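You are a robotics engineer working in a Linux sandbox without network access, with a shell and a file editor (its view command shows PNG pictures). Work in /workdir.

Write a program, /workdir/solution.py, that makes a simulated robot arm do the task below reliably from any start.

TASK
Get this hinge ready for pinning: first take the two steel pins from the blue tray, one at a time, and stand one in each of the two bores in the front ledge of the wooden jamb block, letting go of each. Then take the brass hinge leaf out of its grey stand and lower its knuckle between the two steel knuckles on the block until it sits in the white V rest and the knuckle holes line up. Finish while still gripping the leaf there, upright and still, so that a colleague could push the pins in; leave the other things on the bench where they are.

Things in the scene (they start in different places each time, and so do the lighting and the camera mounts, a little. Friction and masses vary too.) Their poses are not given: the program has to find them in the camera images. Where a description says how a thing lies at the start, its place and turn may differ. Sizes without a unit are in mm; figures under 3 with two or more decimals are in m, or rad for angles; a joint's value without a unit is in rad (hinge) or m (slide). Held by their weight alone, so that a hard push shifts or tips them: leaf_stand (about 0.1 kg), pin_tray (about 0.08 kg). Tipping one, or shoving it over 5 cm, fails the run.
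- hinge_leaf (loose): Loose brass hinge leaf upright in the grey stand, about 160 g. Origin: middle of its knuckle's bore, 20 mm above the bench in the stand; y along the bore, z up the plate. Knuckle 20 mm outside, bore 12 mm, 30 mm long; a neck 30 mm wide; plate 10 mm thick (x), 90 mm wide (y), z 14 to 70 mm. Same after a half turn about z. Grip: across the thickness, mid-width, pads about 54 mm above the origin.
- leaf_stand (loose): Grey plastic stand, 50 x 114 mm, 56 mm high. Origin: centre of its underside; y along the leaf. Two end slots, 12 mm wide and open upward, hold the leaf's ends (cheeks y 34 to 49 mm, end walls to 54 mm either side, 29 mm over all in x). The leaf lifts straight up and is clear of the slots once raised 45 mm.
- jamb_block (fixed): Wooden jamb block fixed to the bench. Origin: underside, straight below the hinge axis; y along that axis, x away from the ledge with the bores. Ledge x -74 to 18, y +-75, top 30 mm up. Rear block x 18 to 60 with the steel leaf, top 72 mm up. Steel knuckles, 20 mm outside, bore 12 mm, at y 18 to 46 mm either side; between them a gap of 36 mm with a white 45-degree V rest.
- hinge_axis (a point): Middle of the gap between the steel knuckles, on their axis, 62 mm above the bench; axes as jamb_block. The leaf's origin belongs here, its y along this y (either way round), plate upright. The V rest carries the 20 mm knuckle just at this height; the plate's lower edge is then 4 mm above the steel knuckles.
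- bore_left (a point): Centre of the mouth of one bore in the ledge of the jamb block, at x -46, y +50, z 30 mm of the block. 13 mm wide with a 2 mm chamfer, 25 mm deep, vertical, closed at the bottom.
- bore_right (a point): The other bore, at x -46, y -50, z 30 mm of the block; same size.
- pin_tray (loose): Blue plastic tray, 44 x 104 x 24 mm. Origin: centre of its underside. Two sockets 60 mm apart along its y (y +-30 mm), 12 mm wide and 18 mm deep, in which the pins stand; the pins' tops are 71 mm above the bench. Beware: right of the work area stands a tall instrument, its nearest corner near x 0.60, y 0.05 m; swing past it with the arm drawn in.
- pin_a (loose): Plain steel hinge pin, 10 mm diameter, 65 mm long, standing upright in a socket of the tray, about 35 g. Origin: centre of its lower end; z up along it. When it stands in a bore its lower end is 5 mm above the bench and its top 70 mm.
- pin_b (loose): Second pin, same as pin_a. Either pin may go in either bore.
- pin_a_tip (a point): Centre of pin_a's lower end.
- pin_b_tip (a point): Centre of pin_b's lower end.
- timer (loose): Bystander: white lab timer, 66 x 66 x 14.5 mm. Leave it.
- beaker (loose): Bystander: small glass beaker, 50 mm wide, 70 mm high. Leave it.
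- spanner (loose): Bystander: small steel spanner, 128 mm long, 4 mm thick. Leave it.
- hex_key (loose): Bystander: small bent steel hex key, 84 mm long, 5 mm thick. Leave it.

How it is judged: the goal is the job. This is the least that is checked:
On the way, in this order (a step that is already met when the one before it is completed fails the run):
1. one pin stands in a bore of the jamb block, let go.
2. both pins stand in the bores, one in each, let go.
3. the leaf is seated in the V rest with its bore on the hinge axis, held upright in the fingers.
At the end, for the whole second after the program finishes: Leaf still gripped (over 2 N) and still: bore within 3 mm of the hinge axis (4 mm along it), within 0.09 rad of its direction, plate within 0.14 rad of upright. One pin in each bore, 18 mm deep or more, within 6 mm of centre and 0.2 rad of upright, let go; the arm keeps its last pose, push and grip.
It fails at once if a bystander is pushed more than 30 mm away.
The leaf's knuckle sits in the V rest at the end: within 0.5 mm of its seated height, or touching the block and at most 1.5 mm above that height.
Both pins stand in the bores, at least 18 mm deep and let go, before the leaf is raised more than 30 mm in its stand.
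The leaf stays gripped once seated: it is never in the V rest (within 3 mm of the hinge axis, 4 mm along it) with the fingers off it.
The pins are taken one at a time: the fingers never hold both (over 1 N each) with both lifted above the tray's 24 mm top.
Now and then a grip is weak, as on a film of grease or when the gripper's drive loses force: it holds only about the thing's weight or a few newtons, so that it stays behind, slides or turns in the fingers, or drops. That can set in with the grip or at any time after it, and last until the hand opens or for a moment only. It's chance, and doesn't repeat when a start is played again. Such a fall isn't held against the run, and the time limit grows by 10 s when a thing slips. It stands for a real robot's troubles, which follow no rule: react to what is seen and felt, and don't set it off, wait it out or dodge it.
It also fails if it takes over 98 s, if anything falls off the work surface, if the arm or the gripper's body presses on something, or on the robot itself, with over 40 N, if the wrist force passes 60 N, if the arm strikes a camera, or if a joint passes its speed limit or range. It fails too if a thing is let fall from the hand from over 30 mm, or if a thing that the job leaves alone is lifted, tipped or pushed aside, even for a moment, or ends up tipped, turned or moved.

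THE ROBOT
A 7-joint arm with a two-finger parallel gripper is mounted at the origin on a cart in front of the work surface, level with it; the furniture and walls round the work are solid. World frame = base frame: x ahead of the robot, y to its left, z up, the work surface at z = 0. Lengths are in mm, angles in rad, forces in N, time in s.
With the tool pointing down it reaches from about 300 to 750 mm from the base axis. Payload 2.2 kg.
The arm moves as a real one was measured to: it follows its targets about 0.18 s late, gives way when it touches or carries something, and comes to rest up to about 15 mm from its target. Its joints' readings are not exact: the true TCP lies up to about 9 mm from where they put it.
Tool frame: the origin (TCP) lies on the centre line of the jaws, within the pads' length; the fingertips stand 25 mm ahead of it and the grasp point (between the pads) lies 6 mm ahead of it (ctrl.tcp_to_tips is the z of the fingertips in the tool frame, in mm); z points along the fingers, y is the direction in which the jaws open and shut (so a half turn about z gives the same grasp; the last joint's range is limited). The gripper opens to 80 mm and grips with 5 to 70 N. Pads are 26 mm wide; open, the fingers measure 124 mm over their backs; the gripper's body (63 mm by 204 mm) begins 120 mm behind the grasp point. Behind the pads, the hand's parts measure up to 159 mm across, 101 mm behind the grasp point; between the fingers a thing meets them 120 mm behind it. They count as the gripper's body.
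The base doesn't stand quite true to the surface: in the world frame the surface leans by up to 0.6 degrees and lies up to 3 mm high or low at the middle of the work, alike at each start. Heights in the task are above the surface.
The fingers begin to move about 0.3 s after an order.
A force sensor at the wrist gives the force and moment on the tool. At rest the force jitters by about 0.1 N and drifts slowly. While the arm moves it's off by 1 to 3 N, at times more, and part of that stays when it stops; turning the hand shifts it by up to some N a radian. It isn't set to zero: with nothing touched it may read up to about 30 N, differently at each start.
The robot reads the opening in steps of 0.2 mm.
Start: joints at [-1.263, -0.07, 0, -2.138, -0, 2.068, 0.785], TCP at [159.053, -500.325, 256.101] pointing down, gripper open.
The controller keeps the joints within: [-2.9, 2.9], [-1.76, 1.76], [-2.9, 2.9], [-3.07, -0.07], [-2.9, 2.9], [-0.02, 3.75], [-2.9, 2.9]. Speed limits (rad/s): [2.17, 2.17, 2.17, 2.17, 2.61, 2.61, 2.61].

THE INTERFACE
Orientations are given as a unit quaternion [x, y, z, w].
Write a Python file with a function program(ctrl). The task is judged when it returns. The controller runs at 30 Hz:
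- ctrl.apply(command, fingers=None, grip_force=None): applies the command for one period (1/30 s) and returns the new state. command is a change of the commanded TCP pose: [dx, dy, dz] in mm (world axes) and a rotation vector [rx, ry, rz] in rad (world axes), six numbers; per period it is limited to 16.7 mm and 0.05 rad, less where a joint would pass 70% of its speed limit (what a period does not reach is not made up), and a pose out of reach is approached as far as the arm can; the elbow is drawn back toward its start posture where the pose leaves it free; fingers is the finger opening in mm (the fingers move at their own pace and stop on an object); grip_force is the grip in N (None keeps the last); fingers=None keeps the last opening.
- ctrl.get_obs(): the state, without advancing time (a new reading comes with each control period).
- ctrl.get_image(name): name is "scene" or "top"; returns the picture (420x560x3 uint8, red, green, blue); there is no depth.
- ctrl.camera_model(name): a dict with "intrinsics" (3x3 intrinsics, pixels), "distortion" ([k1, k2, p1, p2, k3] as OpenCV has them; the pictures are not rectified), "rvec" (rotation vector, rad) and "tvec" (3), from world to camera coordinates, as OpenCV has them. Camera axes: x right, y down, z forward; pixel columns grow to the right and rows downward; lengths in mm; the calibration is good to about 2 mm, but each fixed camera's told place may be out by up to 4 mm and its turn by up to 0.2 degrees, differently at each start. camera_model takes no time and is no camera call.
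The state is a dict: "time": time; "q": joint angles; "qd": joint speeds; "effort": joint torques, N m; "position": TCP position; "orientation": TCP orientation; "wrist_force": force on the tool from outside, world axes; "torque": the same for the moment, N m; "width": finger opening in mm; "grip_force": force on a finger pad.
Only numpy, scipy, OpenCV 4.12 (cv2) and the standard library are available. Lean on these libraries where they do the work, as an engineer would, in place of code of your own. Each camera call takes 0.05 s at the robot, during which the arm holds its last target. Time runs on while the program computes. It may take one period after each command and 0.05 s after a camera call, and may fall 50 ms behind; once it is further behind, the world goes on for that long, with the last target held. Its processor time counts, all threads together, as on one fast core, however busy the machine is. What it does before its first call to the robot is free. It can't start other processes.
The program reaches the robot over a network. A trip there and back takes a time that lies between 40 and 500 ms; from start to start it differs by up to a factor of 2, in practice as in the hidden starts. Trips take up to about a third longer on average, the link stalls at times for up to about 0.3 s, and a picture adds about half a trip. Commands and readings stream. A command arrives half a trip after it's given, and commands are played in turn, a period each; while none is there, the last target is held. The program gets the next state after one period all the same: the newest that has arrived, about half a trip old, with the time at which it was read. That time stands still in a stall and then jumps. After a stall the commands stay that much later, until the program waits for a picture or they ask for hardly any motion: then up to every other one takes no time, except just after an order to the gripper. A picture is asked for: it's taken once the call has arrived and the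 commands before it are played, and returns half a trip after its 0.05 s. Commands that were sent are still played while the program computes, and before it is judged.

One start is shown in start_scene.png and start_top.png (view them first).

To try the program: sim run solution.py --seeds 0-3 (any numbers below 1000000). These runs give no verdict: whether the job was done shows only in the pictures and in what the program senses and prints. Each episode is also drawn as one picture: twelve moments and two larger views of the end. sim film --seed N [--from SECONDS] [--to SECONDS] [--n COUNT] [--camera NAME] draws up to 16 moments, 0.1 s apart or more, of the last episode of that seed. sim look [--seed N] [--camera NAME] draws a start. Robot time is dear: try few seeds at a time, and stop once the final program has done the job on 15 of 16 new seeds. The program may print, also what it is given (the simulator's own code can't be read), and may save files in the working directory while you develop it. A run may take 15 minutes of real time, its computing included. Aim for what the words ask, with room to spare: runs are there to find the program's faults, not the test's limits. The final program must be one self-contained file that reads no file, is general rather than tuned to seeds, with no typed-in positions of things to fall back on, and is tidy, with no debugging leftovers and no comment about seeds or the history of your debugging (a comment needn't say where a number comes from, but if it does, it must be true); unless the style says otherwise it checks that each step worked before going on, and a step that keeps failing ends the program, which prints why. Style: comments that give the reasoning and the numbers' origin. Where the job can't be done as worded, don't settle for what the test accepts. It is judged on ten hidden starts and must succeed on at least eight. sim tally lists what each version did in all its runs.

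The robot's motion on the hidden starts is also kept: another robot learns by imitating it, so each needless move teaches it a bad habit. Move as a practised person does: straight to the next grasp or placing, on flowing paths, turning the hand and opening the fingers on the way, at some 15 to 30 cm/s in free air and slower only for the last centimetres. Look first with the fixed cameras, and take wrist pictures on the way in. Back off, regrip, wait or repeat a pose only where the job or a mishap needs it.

View /workdir/start_scene.png

View /workdir/start_top.png

```bash
cd /workdir; ls -la; sim --help; sim run --help; sim look --help; sim film --help; nproc; python3 -c "import cv2,scipy,numpy;print(cv2.__version__,scipy.__version__,numpy.__version__)"; pip list 2>/dev/null
```

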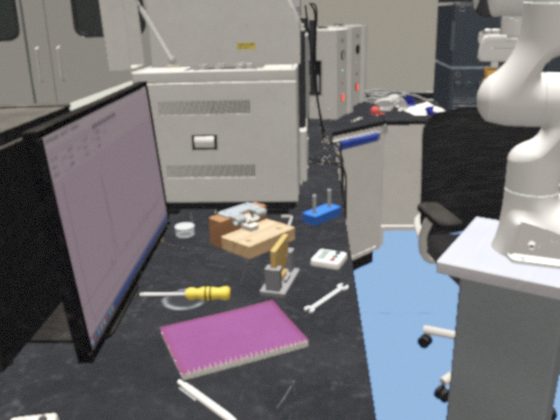

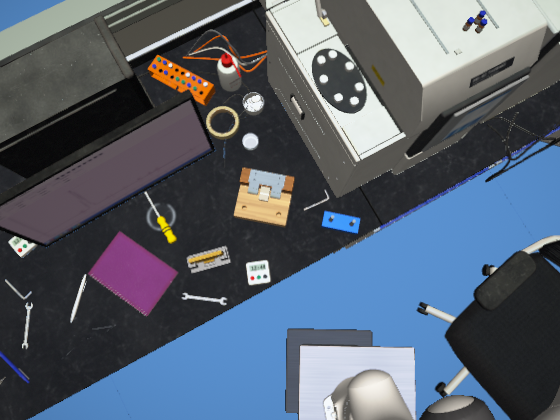

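```text
total 648
drwxr-xr-x  3 agent agent   4096 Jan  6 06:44 .
drwxr-xr-x 23 root  root    4096 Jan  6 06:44 ..
drwxr-xr-x  2 agent agent   4096 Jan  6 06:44 pics
-rw-r--r--  1 agent agent 351046 Jan  1  1970 start_scene.png
-rw-r--r--  1 agent agent 298005 Jan  1  1970 start_top.png
usage: sim [-h] {run,look,film,tally} ...

positional arguments:
  {run,look,film,tally}

options:
  -h, --help            show this help message and exit
usage: sim run [-h] [--seeds SEEDS] [--film] program

positional arguments:
  program

options:
  -h, --help     show this help message and exit
  --seeds SEEDS
  --film
usage: sim look [-h] [--seed SEED] [--camera CAMERA]

options:
  -h, --help       show this help message and exit
  --seed SEED
  --camera CAMERA
usage: sim film [-h] [--seed SEED] [--from START] [--to STOP] [--n N]
                [--camera CAMERA]

options:
  -h, --help       show this help message and exit
  --seed SEED
  --from START
  --to STOP
  --n N
  --camera CAMERA
4
4.12.0 1.16.1 2.3.5
```

```bash
cd /workdir; mkdir -p dev data; cat > dev/probe.py <<'E'
import numpy as np, cv2, pickle, time, os
def program(ctrl):
    o=ctrl.get_obs(); print(o); print([a for a in dir(ctrl) if not a.startswith('_')], ctrl.tcp_to_tips)
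    d={}
    for n in ("scene","top"):
        d[n+'_m']=ctrl.camera_model(n); print(d[n+'_m'])
        d[n]=[]
        for i in range(2):
            d[n].append(ctrl.get_image(n)); print(ctrl.get_obs()['time'])
    d['obs']=o
    k=len(os.listdir('data'))
    pickle.dump(d,open('data/s%03d.pkl'%k,'wb'))
E
time sim run dev/probe.py --seeds 0; ls pics data; sim look --seed 1; sim look --seed 2 --camera top; sim look --seed 2 --camera wrist; sim tally
```

```text
seed 0: ran (1.94 s)
  peaks (forces smoothed over 0.04 s; joint_speed as a share of its limit): {'wrist_N': 0.09, 'joint_speed': 0.0}
  printed:
    {'time': 0.0, 'q': array([-1.26300117e+00, -7.14964193e-02,  1.80987727e-05, -2.13753871e+00,
           -1.68510340e-07,  2.06751523e+00,  7.85002422e-01]), 'qd': array([-8.42453691e-04,  6.69517925e-04, -1.09721464e-03, -3.22003093e-04,
            4.61601161e-04,  8.46118930e-04, -7.09726551e-06]), 'effort': array([  0.22572482, -27.22088578,   0.22080137,  22.49152515,
             0.5734004 ,   2.33524669,   0.19553878]), 'position': array([ 159.12548715, -500.52409722,  257.00856607]), 'orientation': array([ 8.07146957e-01, -5.90350106e-01,  5.94016967e-04,  4.35356626e-04]), 'wrist_force': array([  7.65864612,  14.81004709, -24.81257747]), 'torque': array([ 0.47173357, -0.01655311,  0.13451021]), 'grip_force': 0.0, 'width': 80.541}
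    ['Unreachable', 'apply', 'camera_model', 'get_image', 'get_obs', 'tcp_to_tips'] 25.0
    {'intrinsics': array([[559.21235137,   0.        , 278.70073262],
           [  0.        , 559.21235137, 206.80893537],
           [  0.        ,   0.        ,   1.        ]]), 'distortion': array([-0.0615379,  0.       ,  0.       ,  0.       ,  0.       ]), 'rvec': array([ 0.65419725, -2.21954101,  1.56609275]), 'tvec': array([ 540.04260616,   78.58382282, 1219.47762412])}
    0.1167
    0.2667
    {'intrinsics': array([[485.14735005,   0.        , 278.63162292],
           [  0.        , 485.14735005, 213.16622371],
           [  0.        ,   0.        ,   1.        ]]), 'distortion': array([-0.0502284,  0.       ,  0.       ,  0.       ,  0.       ]), 'rvec': array([ 2.11203474, -2.11735419,  0.22115299]), 'tvec': array([ 261.33180744,  529.11407968, 1274.58705826])}
    0.4417
    0.6
1 run
data:
s000.pkl

pics:
picture: /workdir/pics/look_1.png
picture: /workdir/pics/look_2.png
version 1, dev/probe.py: 1 runs, on seeds 0; peak wrist force 0 N, highest fall 0 mm, largest shift of a thing to be left alone 0 mm
The program as it stands hasn't run.

real	0m13.734s
user	0m0.068s
sys	0m0.008s
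refused: cameras: scene, top
```

```bash
cd /workdir; sed -i 's/; print(o).*//; s/; print(d\[n+._m.\])//; s/range(2)/range(3)/' dev/probe.py; time sim run dev/probe.py --seeds 1-15 | grep -v peaks | tr '\n' ' '; ls data pics
cat > dev/v.py <<'E'
import pickle,glob,numpy as np,cv2
fs=sorted(glob.glob('data/s*.pkl'))
D=[pickle.load(open(f,'rb')) for f in fs]
for d in D:
  for n in('scene','top'):
    m=d[n+'_m'];R=cv2.Rodrigues(m['rvec'])[0];print(n,(-R.T@m['tvec']).round(),R[2].round(3),m['intrinsics'][0].round(1),m['distortion'][0],end=' | ')
  print()
for n,(x0,y0,w,h) in dict(scene=(170,160,220,165),top=(160,130,220,180)).items():
  T=[cv2.resize(d[n][0][y0:y0+h,x0:x0+w,::-1],None,fx=2,fy=2,interpolation=cv2.INTER_CUBIC) for d in D[:16]]
  cv2.imwrite('pics/all_%s.png'%n,np.vstack([np.hstack(T[i:i+4]) for i in range(0,16,4)]))
E
python3 dev/v.py
```

View /workdir/pics/all_top.png

View /workdir/pics/all_scene.png

```text
seed 1: ran (2.52 s)   printed:     0.15     0.3667     0.5583     0.7667     0.975     1.175 seed 2: ran (2.47 s)   printed:     0.225     0.4083     0.5917     0.775     0.9417     1.1167 seed 3: ran (2.6 s)   printed:     0.1583     0.3917     0.6     0.8167     1.025     1.2333 seed 4: ran (2.43 s)   printed:     0.15     0.3333     0.5083     0.7083     0.9083     1.0667 seed 5: ran (2.71 s)   printed:     0.1167     0.5083     0.7083     0.9083     1.1333     1.3417 seed 6: ran (2.23 s)   printed:     0.1167     0.275     0.4333     0.5833     0.7417     0.9 seed 7: ran (2.37 s)   printed:     0.125     0.3167     0.4833     0.6667     0.8583     1.025 seed 8: ran (2.24 s)   printed:     0.125     0.2833     0.4417     0.6083     0.7417     0.9 seed 9: ran (2.54 s)   printed:     0.15     0.35     0.55     0.725     0.9667     1.1917 seed 10: ran (2.68 s)   printed:     0.1583     0.375     0.6     0.85     1.1     1.325 seed 11: ran (2.63 s)   printed:     0.1667     0.3917     0.6     0.8167     1.025     1.2667 seed 12: ran (2.42 s)   printed: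     0.125     0.3167     0.5083     0.7083     0.8833     1.0833 seed 13: ran (2.26 s)   printed:     0.1083     0.2667     0.4417     0.6083     0.7667     0.9167 seed 14: ran (2.14 s)   printed:     0.125     0.2583     0.3917     0.525     0.6667     0.8083 seed 15: ran (2.18 s)   printed:     0.125     0.2667     0.4083     0.5583     0.6833     0.85 15 run data:
s000.pkl
s001.pkl
s002.pkl
s003.pkl
s004.pkl
s005.pkl
s006.pkl
s007.pkl
s008.pkl
s009.pkl
s010.pkl
s011.pkl
s012.pkl
s013.pkl
s014.pkl
s015.pkl

pics:
look_1.png
look_2.png
scene [-177. 1232.  486.] [ 0.525 -0.784 -0.331] [559.2   0.  278.7] -0.061537901707143974 | top [ 259.  264. 1355.] [ 0.204 -0.003 -0.979] [485.1   0.  278.6] -0.05022840078349963 | 
scene [-181. 1230.  497.] [ 0.534 -0.775 -0.339] [559.2   0.  278.7] -0.061537901707143974 | top [ 246.  247. 1379.] [ 0.198  0.001 -0.98 ] [485.1   0.  278.6] -0.05022840078349963 | 
scene [-161. 1250.  490.] [ 0.543 -0.769 -0.336] [559.2   0.  278.7] -0.061537901707143974 | top [ 261.  253. 1352.] [ 0.18  -0.01  -0.984] [485.1   0.  278.6] -0.05022840078349963 | 
scene [-172. 1241.  501.] [ 0.538 -0.775 -0.331] [559.2   0.  278.7] -0.061537901707143974 | top [ 261.  246. 1374.] [ 0.187  0.002 -0.982] [485.1   0.  278.6] -0.05022840078349963 | 
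scene [-165. 1253.  510.] [ 0.529 -0.775 -0.346] [559.2   0.  278.7] -0.061537901707143974 | top [ 263.  253. 1349.] [ 0.207 -0.01  -0.978] [485.1   0.  278.6] -0.05022840078349963 | 
scene [-159. 1259.  512.] [ 0.533 -0.778 -0.333] [559.2   0.  278.7] -0.061537901707143974 | top [ 244.  234. 1376.] [ 0.194  0.004 -0.981] [485.1   0.  278.6] -0.05022840078349963 | 
scene [-173. 1259.  489.] [ 0.551 -0.775 -0.31 ] [559.2   0.  278.7] -0.061537901707143974 | top [ 236.  253. 1380.] [ 0.212 -0.006 -0.977] [485.1   0.  278.6] -0.05022840078349963 | 
scene [-193. 1248.  508.] [ 0.553 -0.768 -0.323] [559.2   0.  278.7] -0.061537901707143974 | top [ 236.  260. 1370.] [ 0.214 -0.017 -0.977] [485.1   0.  278.6] -0.05022840078349963 | 
scene [-189. 1237.  486.] [ 0.55  -0.777 -0.307] [559.2   0.  278.7] -0.061537901707143974 | top [ 262.  264. 1347.] [ 0.184 -0.03  -0.982] [485.1   0.  278.6] -0.05022840078349963 | 
scene [-178. 1263.  487.] [ 0.521 -0.796 -0.308] [559.2   0.  278.7] -0.061537901707143974 | top [ 231.  246. 1377.] [ 0.214  0.011 -0.977] [485.1   0.  278.6] -0.05022840078349963 | 
scene [-190. 1251.  486.] [ 0.547 -0.771 -0.325] [559.2   0.  278.7] -0.061537901707143974 | top [ 249.  250. 1382.] [ 0.197 -0.017 -0.98 ] [485.1   0.  278.6] -0.05022840078349963 | 
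scene [-161. 1246.  503.] [ 0.513 -0.791 -0.333] [559.2   0.  278.7] -0.061537901707143974 | top [ 243.  244. 1381.] [ 0.204 -0.002 -0.979] [485.1   0.  278.6] -0.05022840078349963 | 
scene [-189. 1255.  509.] [ 0.541 -0.769 -0.34 ] [559.2   0.  278.7] -0.061537901707143974 | top [ 239.  251. 1349.] [ 0.221 -0.001 -0.975] [485.1   0.  278.6] -0.05022840078349963 | 
scene [-170. 1247.  489.] [ 0.522 -0.787 -0.328] [559.2   0.  278.7] -0.061537901707143974 | top [ 262.  237. 1357.] [ 0.185  0.014 -0.983] [485.1   0.  278.6] -0.05022840078349963 | 
scene [-171. 1246.  486.] [ 0.55  -0.773 -0.316] [559.2   0.  278.7] -0.061537901707143974 | top [ 237.  246. 1349.] [ 0.222  0.004 -0.975] [485.1   0.  278.6] -0.05022840078349963 | 
scene [-195. 1246.  485.] [ 0.545 -0.775 -0.32 ] [559.2   0.  278.7] -0.061537901707143974 | top [ 239.  236. 1348.] [ 0.211  0.014 -0.977] [485.1   0.  278.6] -0.05022840078349963 | 

real	0m58.163s
user	0m0.051s
sys	0m0.025s
```

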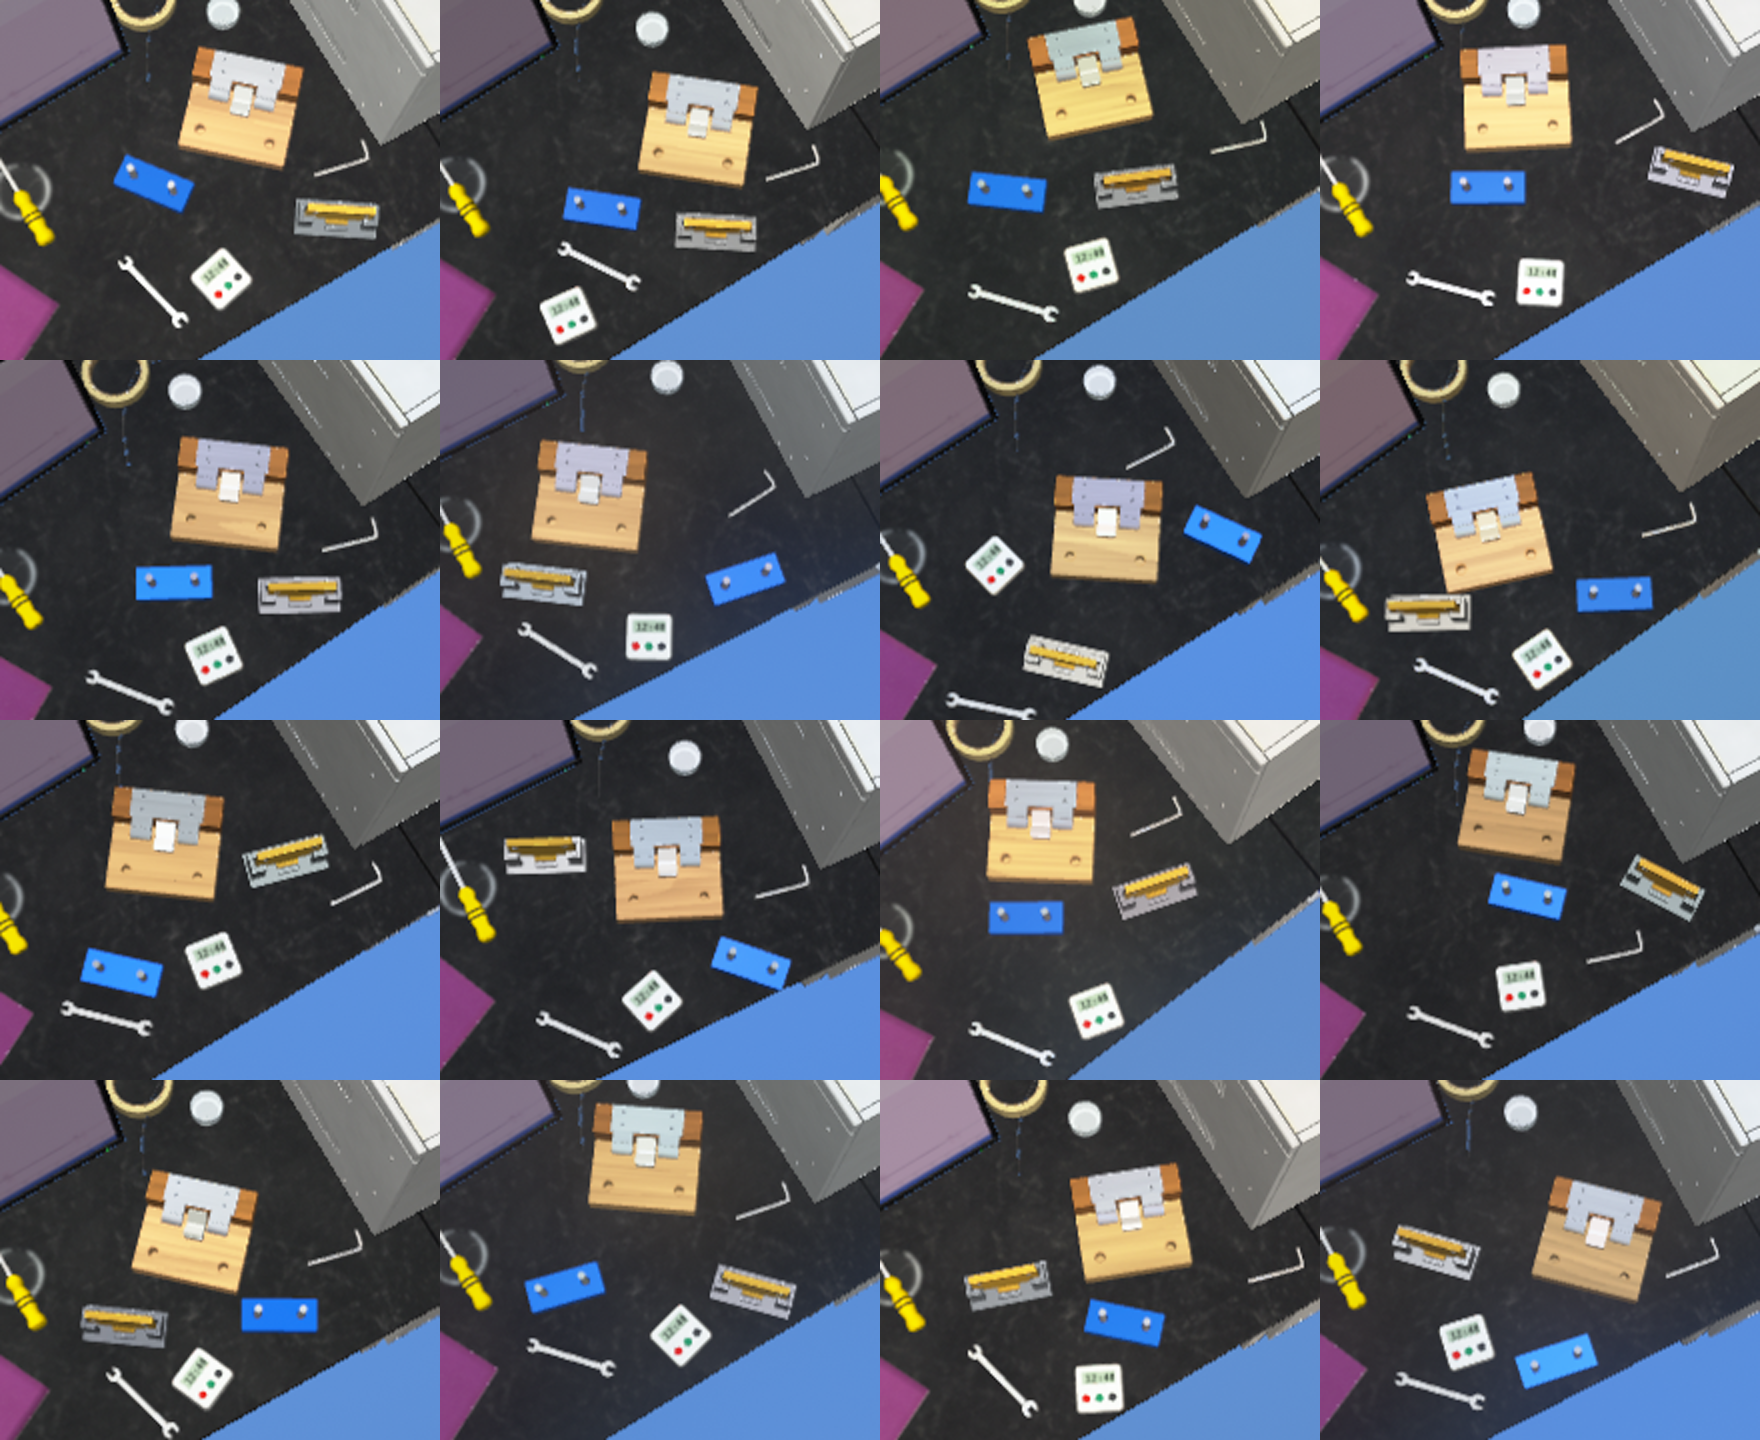

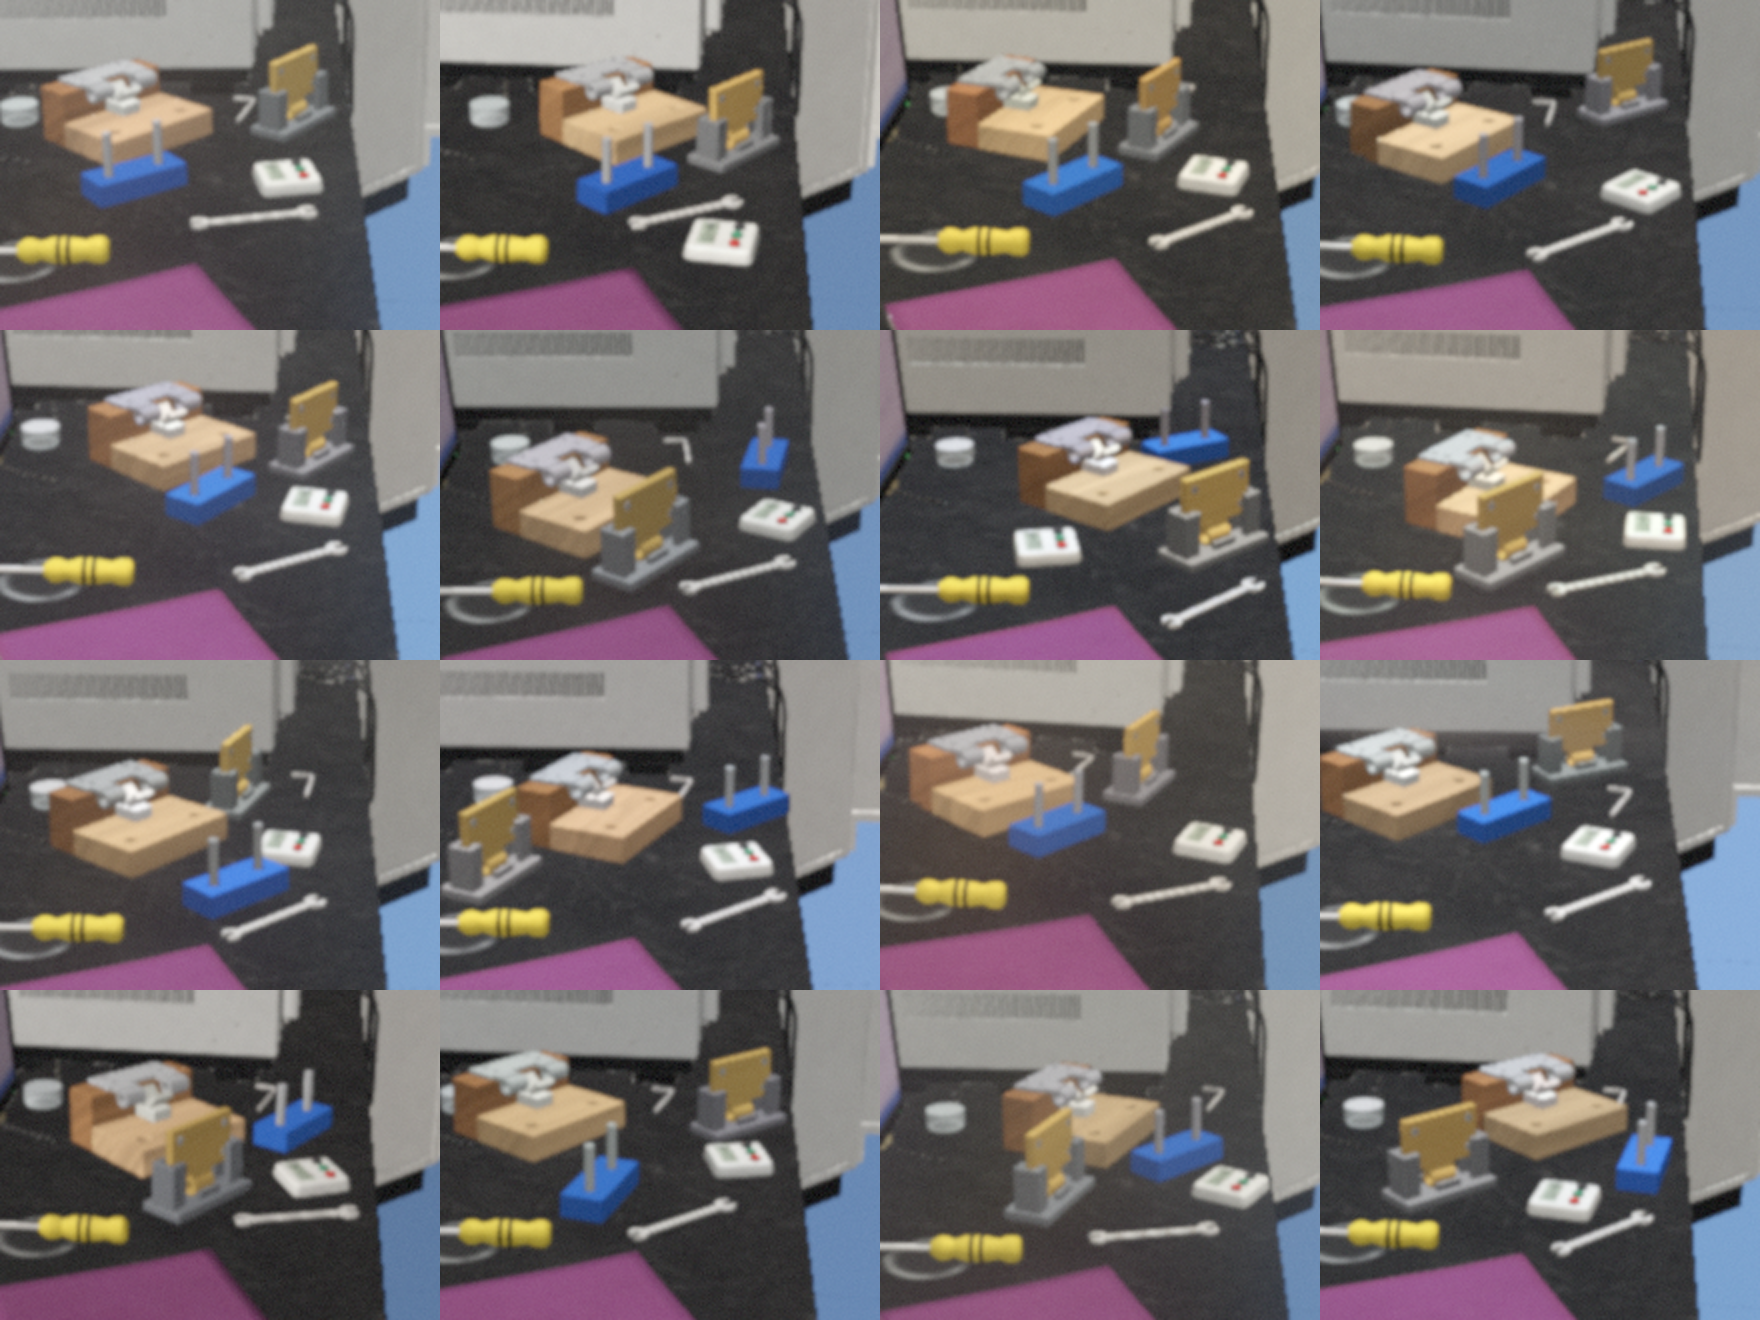

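```bash
cd /workdir; cat > dev/v2.py <<'E'
import pickle,glob,numpy as np,cv2
d=pickle.load(open('data/s000.pkl','rb'))
m=d['top_m']
xs=np.arange(900,-100,-1.);ys=np.arange(700,-600,-1.)
P=np.stack([*np.meshgrid(xs,ys,indexing='ij'),np.zeros((len(xs),len(ys)))],-1)
uv=cv2.projectPoints(P.reshape(-1,3),m['rvec'],m['tvec'],m['intrinsics'],m['distortion'])[0].reshape(len(xs),len(ys),2).astype('f4')
im=cv2.remap(d['top'][0][...,::-1].copy(),uv,None,cv2.INTER_CUBIC)
for i in range(0,1000,100): cv2.line(im,(0,i),(1300,i),(0,120,0));cv2.putText(im,str(900-i),(0,i+12),0,.5,(0,255,255))
for j in range(0,1300,100): cv2.line(im,(j,0),(j,1000),(0,120,0));cv2.putText(im,str(700-j),(j,990),0,.5,(0,255,255))
cv2.imwrite('pics/ortho.png',im)
a=np.mean(d['top'],0).astype('u1')[145:260,210:360,::-1];b=np.mean(d['scene'],0).astype('u1')[175:270,185:345,::-1]
a=cv2.resize(a,None,fx=8,fy=8,interpolation=cv2.INTER_CUBIC);b=cv2.resize(b,None,fx=7.5,fy=7.5,interpolation=cv2.INTER_CUBIC)
cv2.imwrite('pics/z.png',np.vstack([a,b]))
print([np.std(d[n][0].astype(float)-d[n][1])/1.41 for n in('top','scene')])
E
python3 dev/v2.py
```

View /workdir/pics/ortho.png

View /workdir/pics/z.png

```text
[np.float64(0.4718954281767087), np.float64(1.7392841586759928)]
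```

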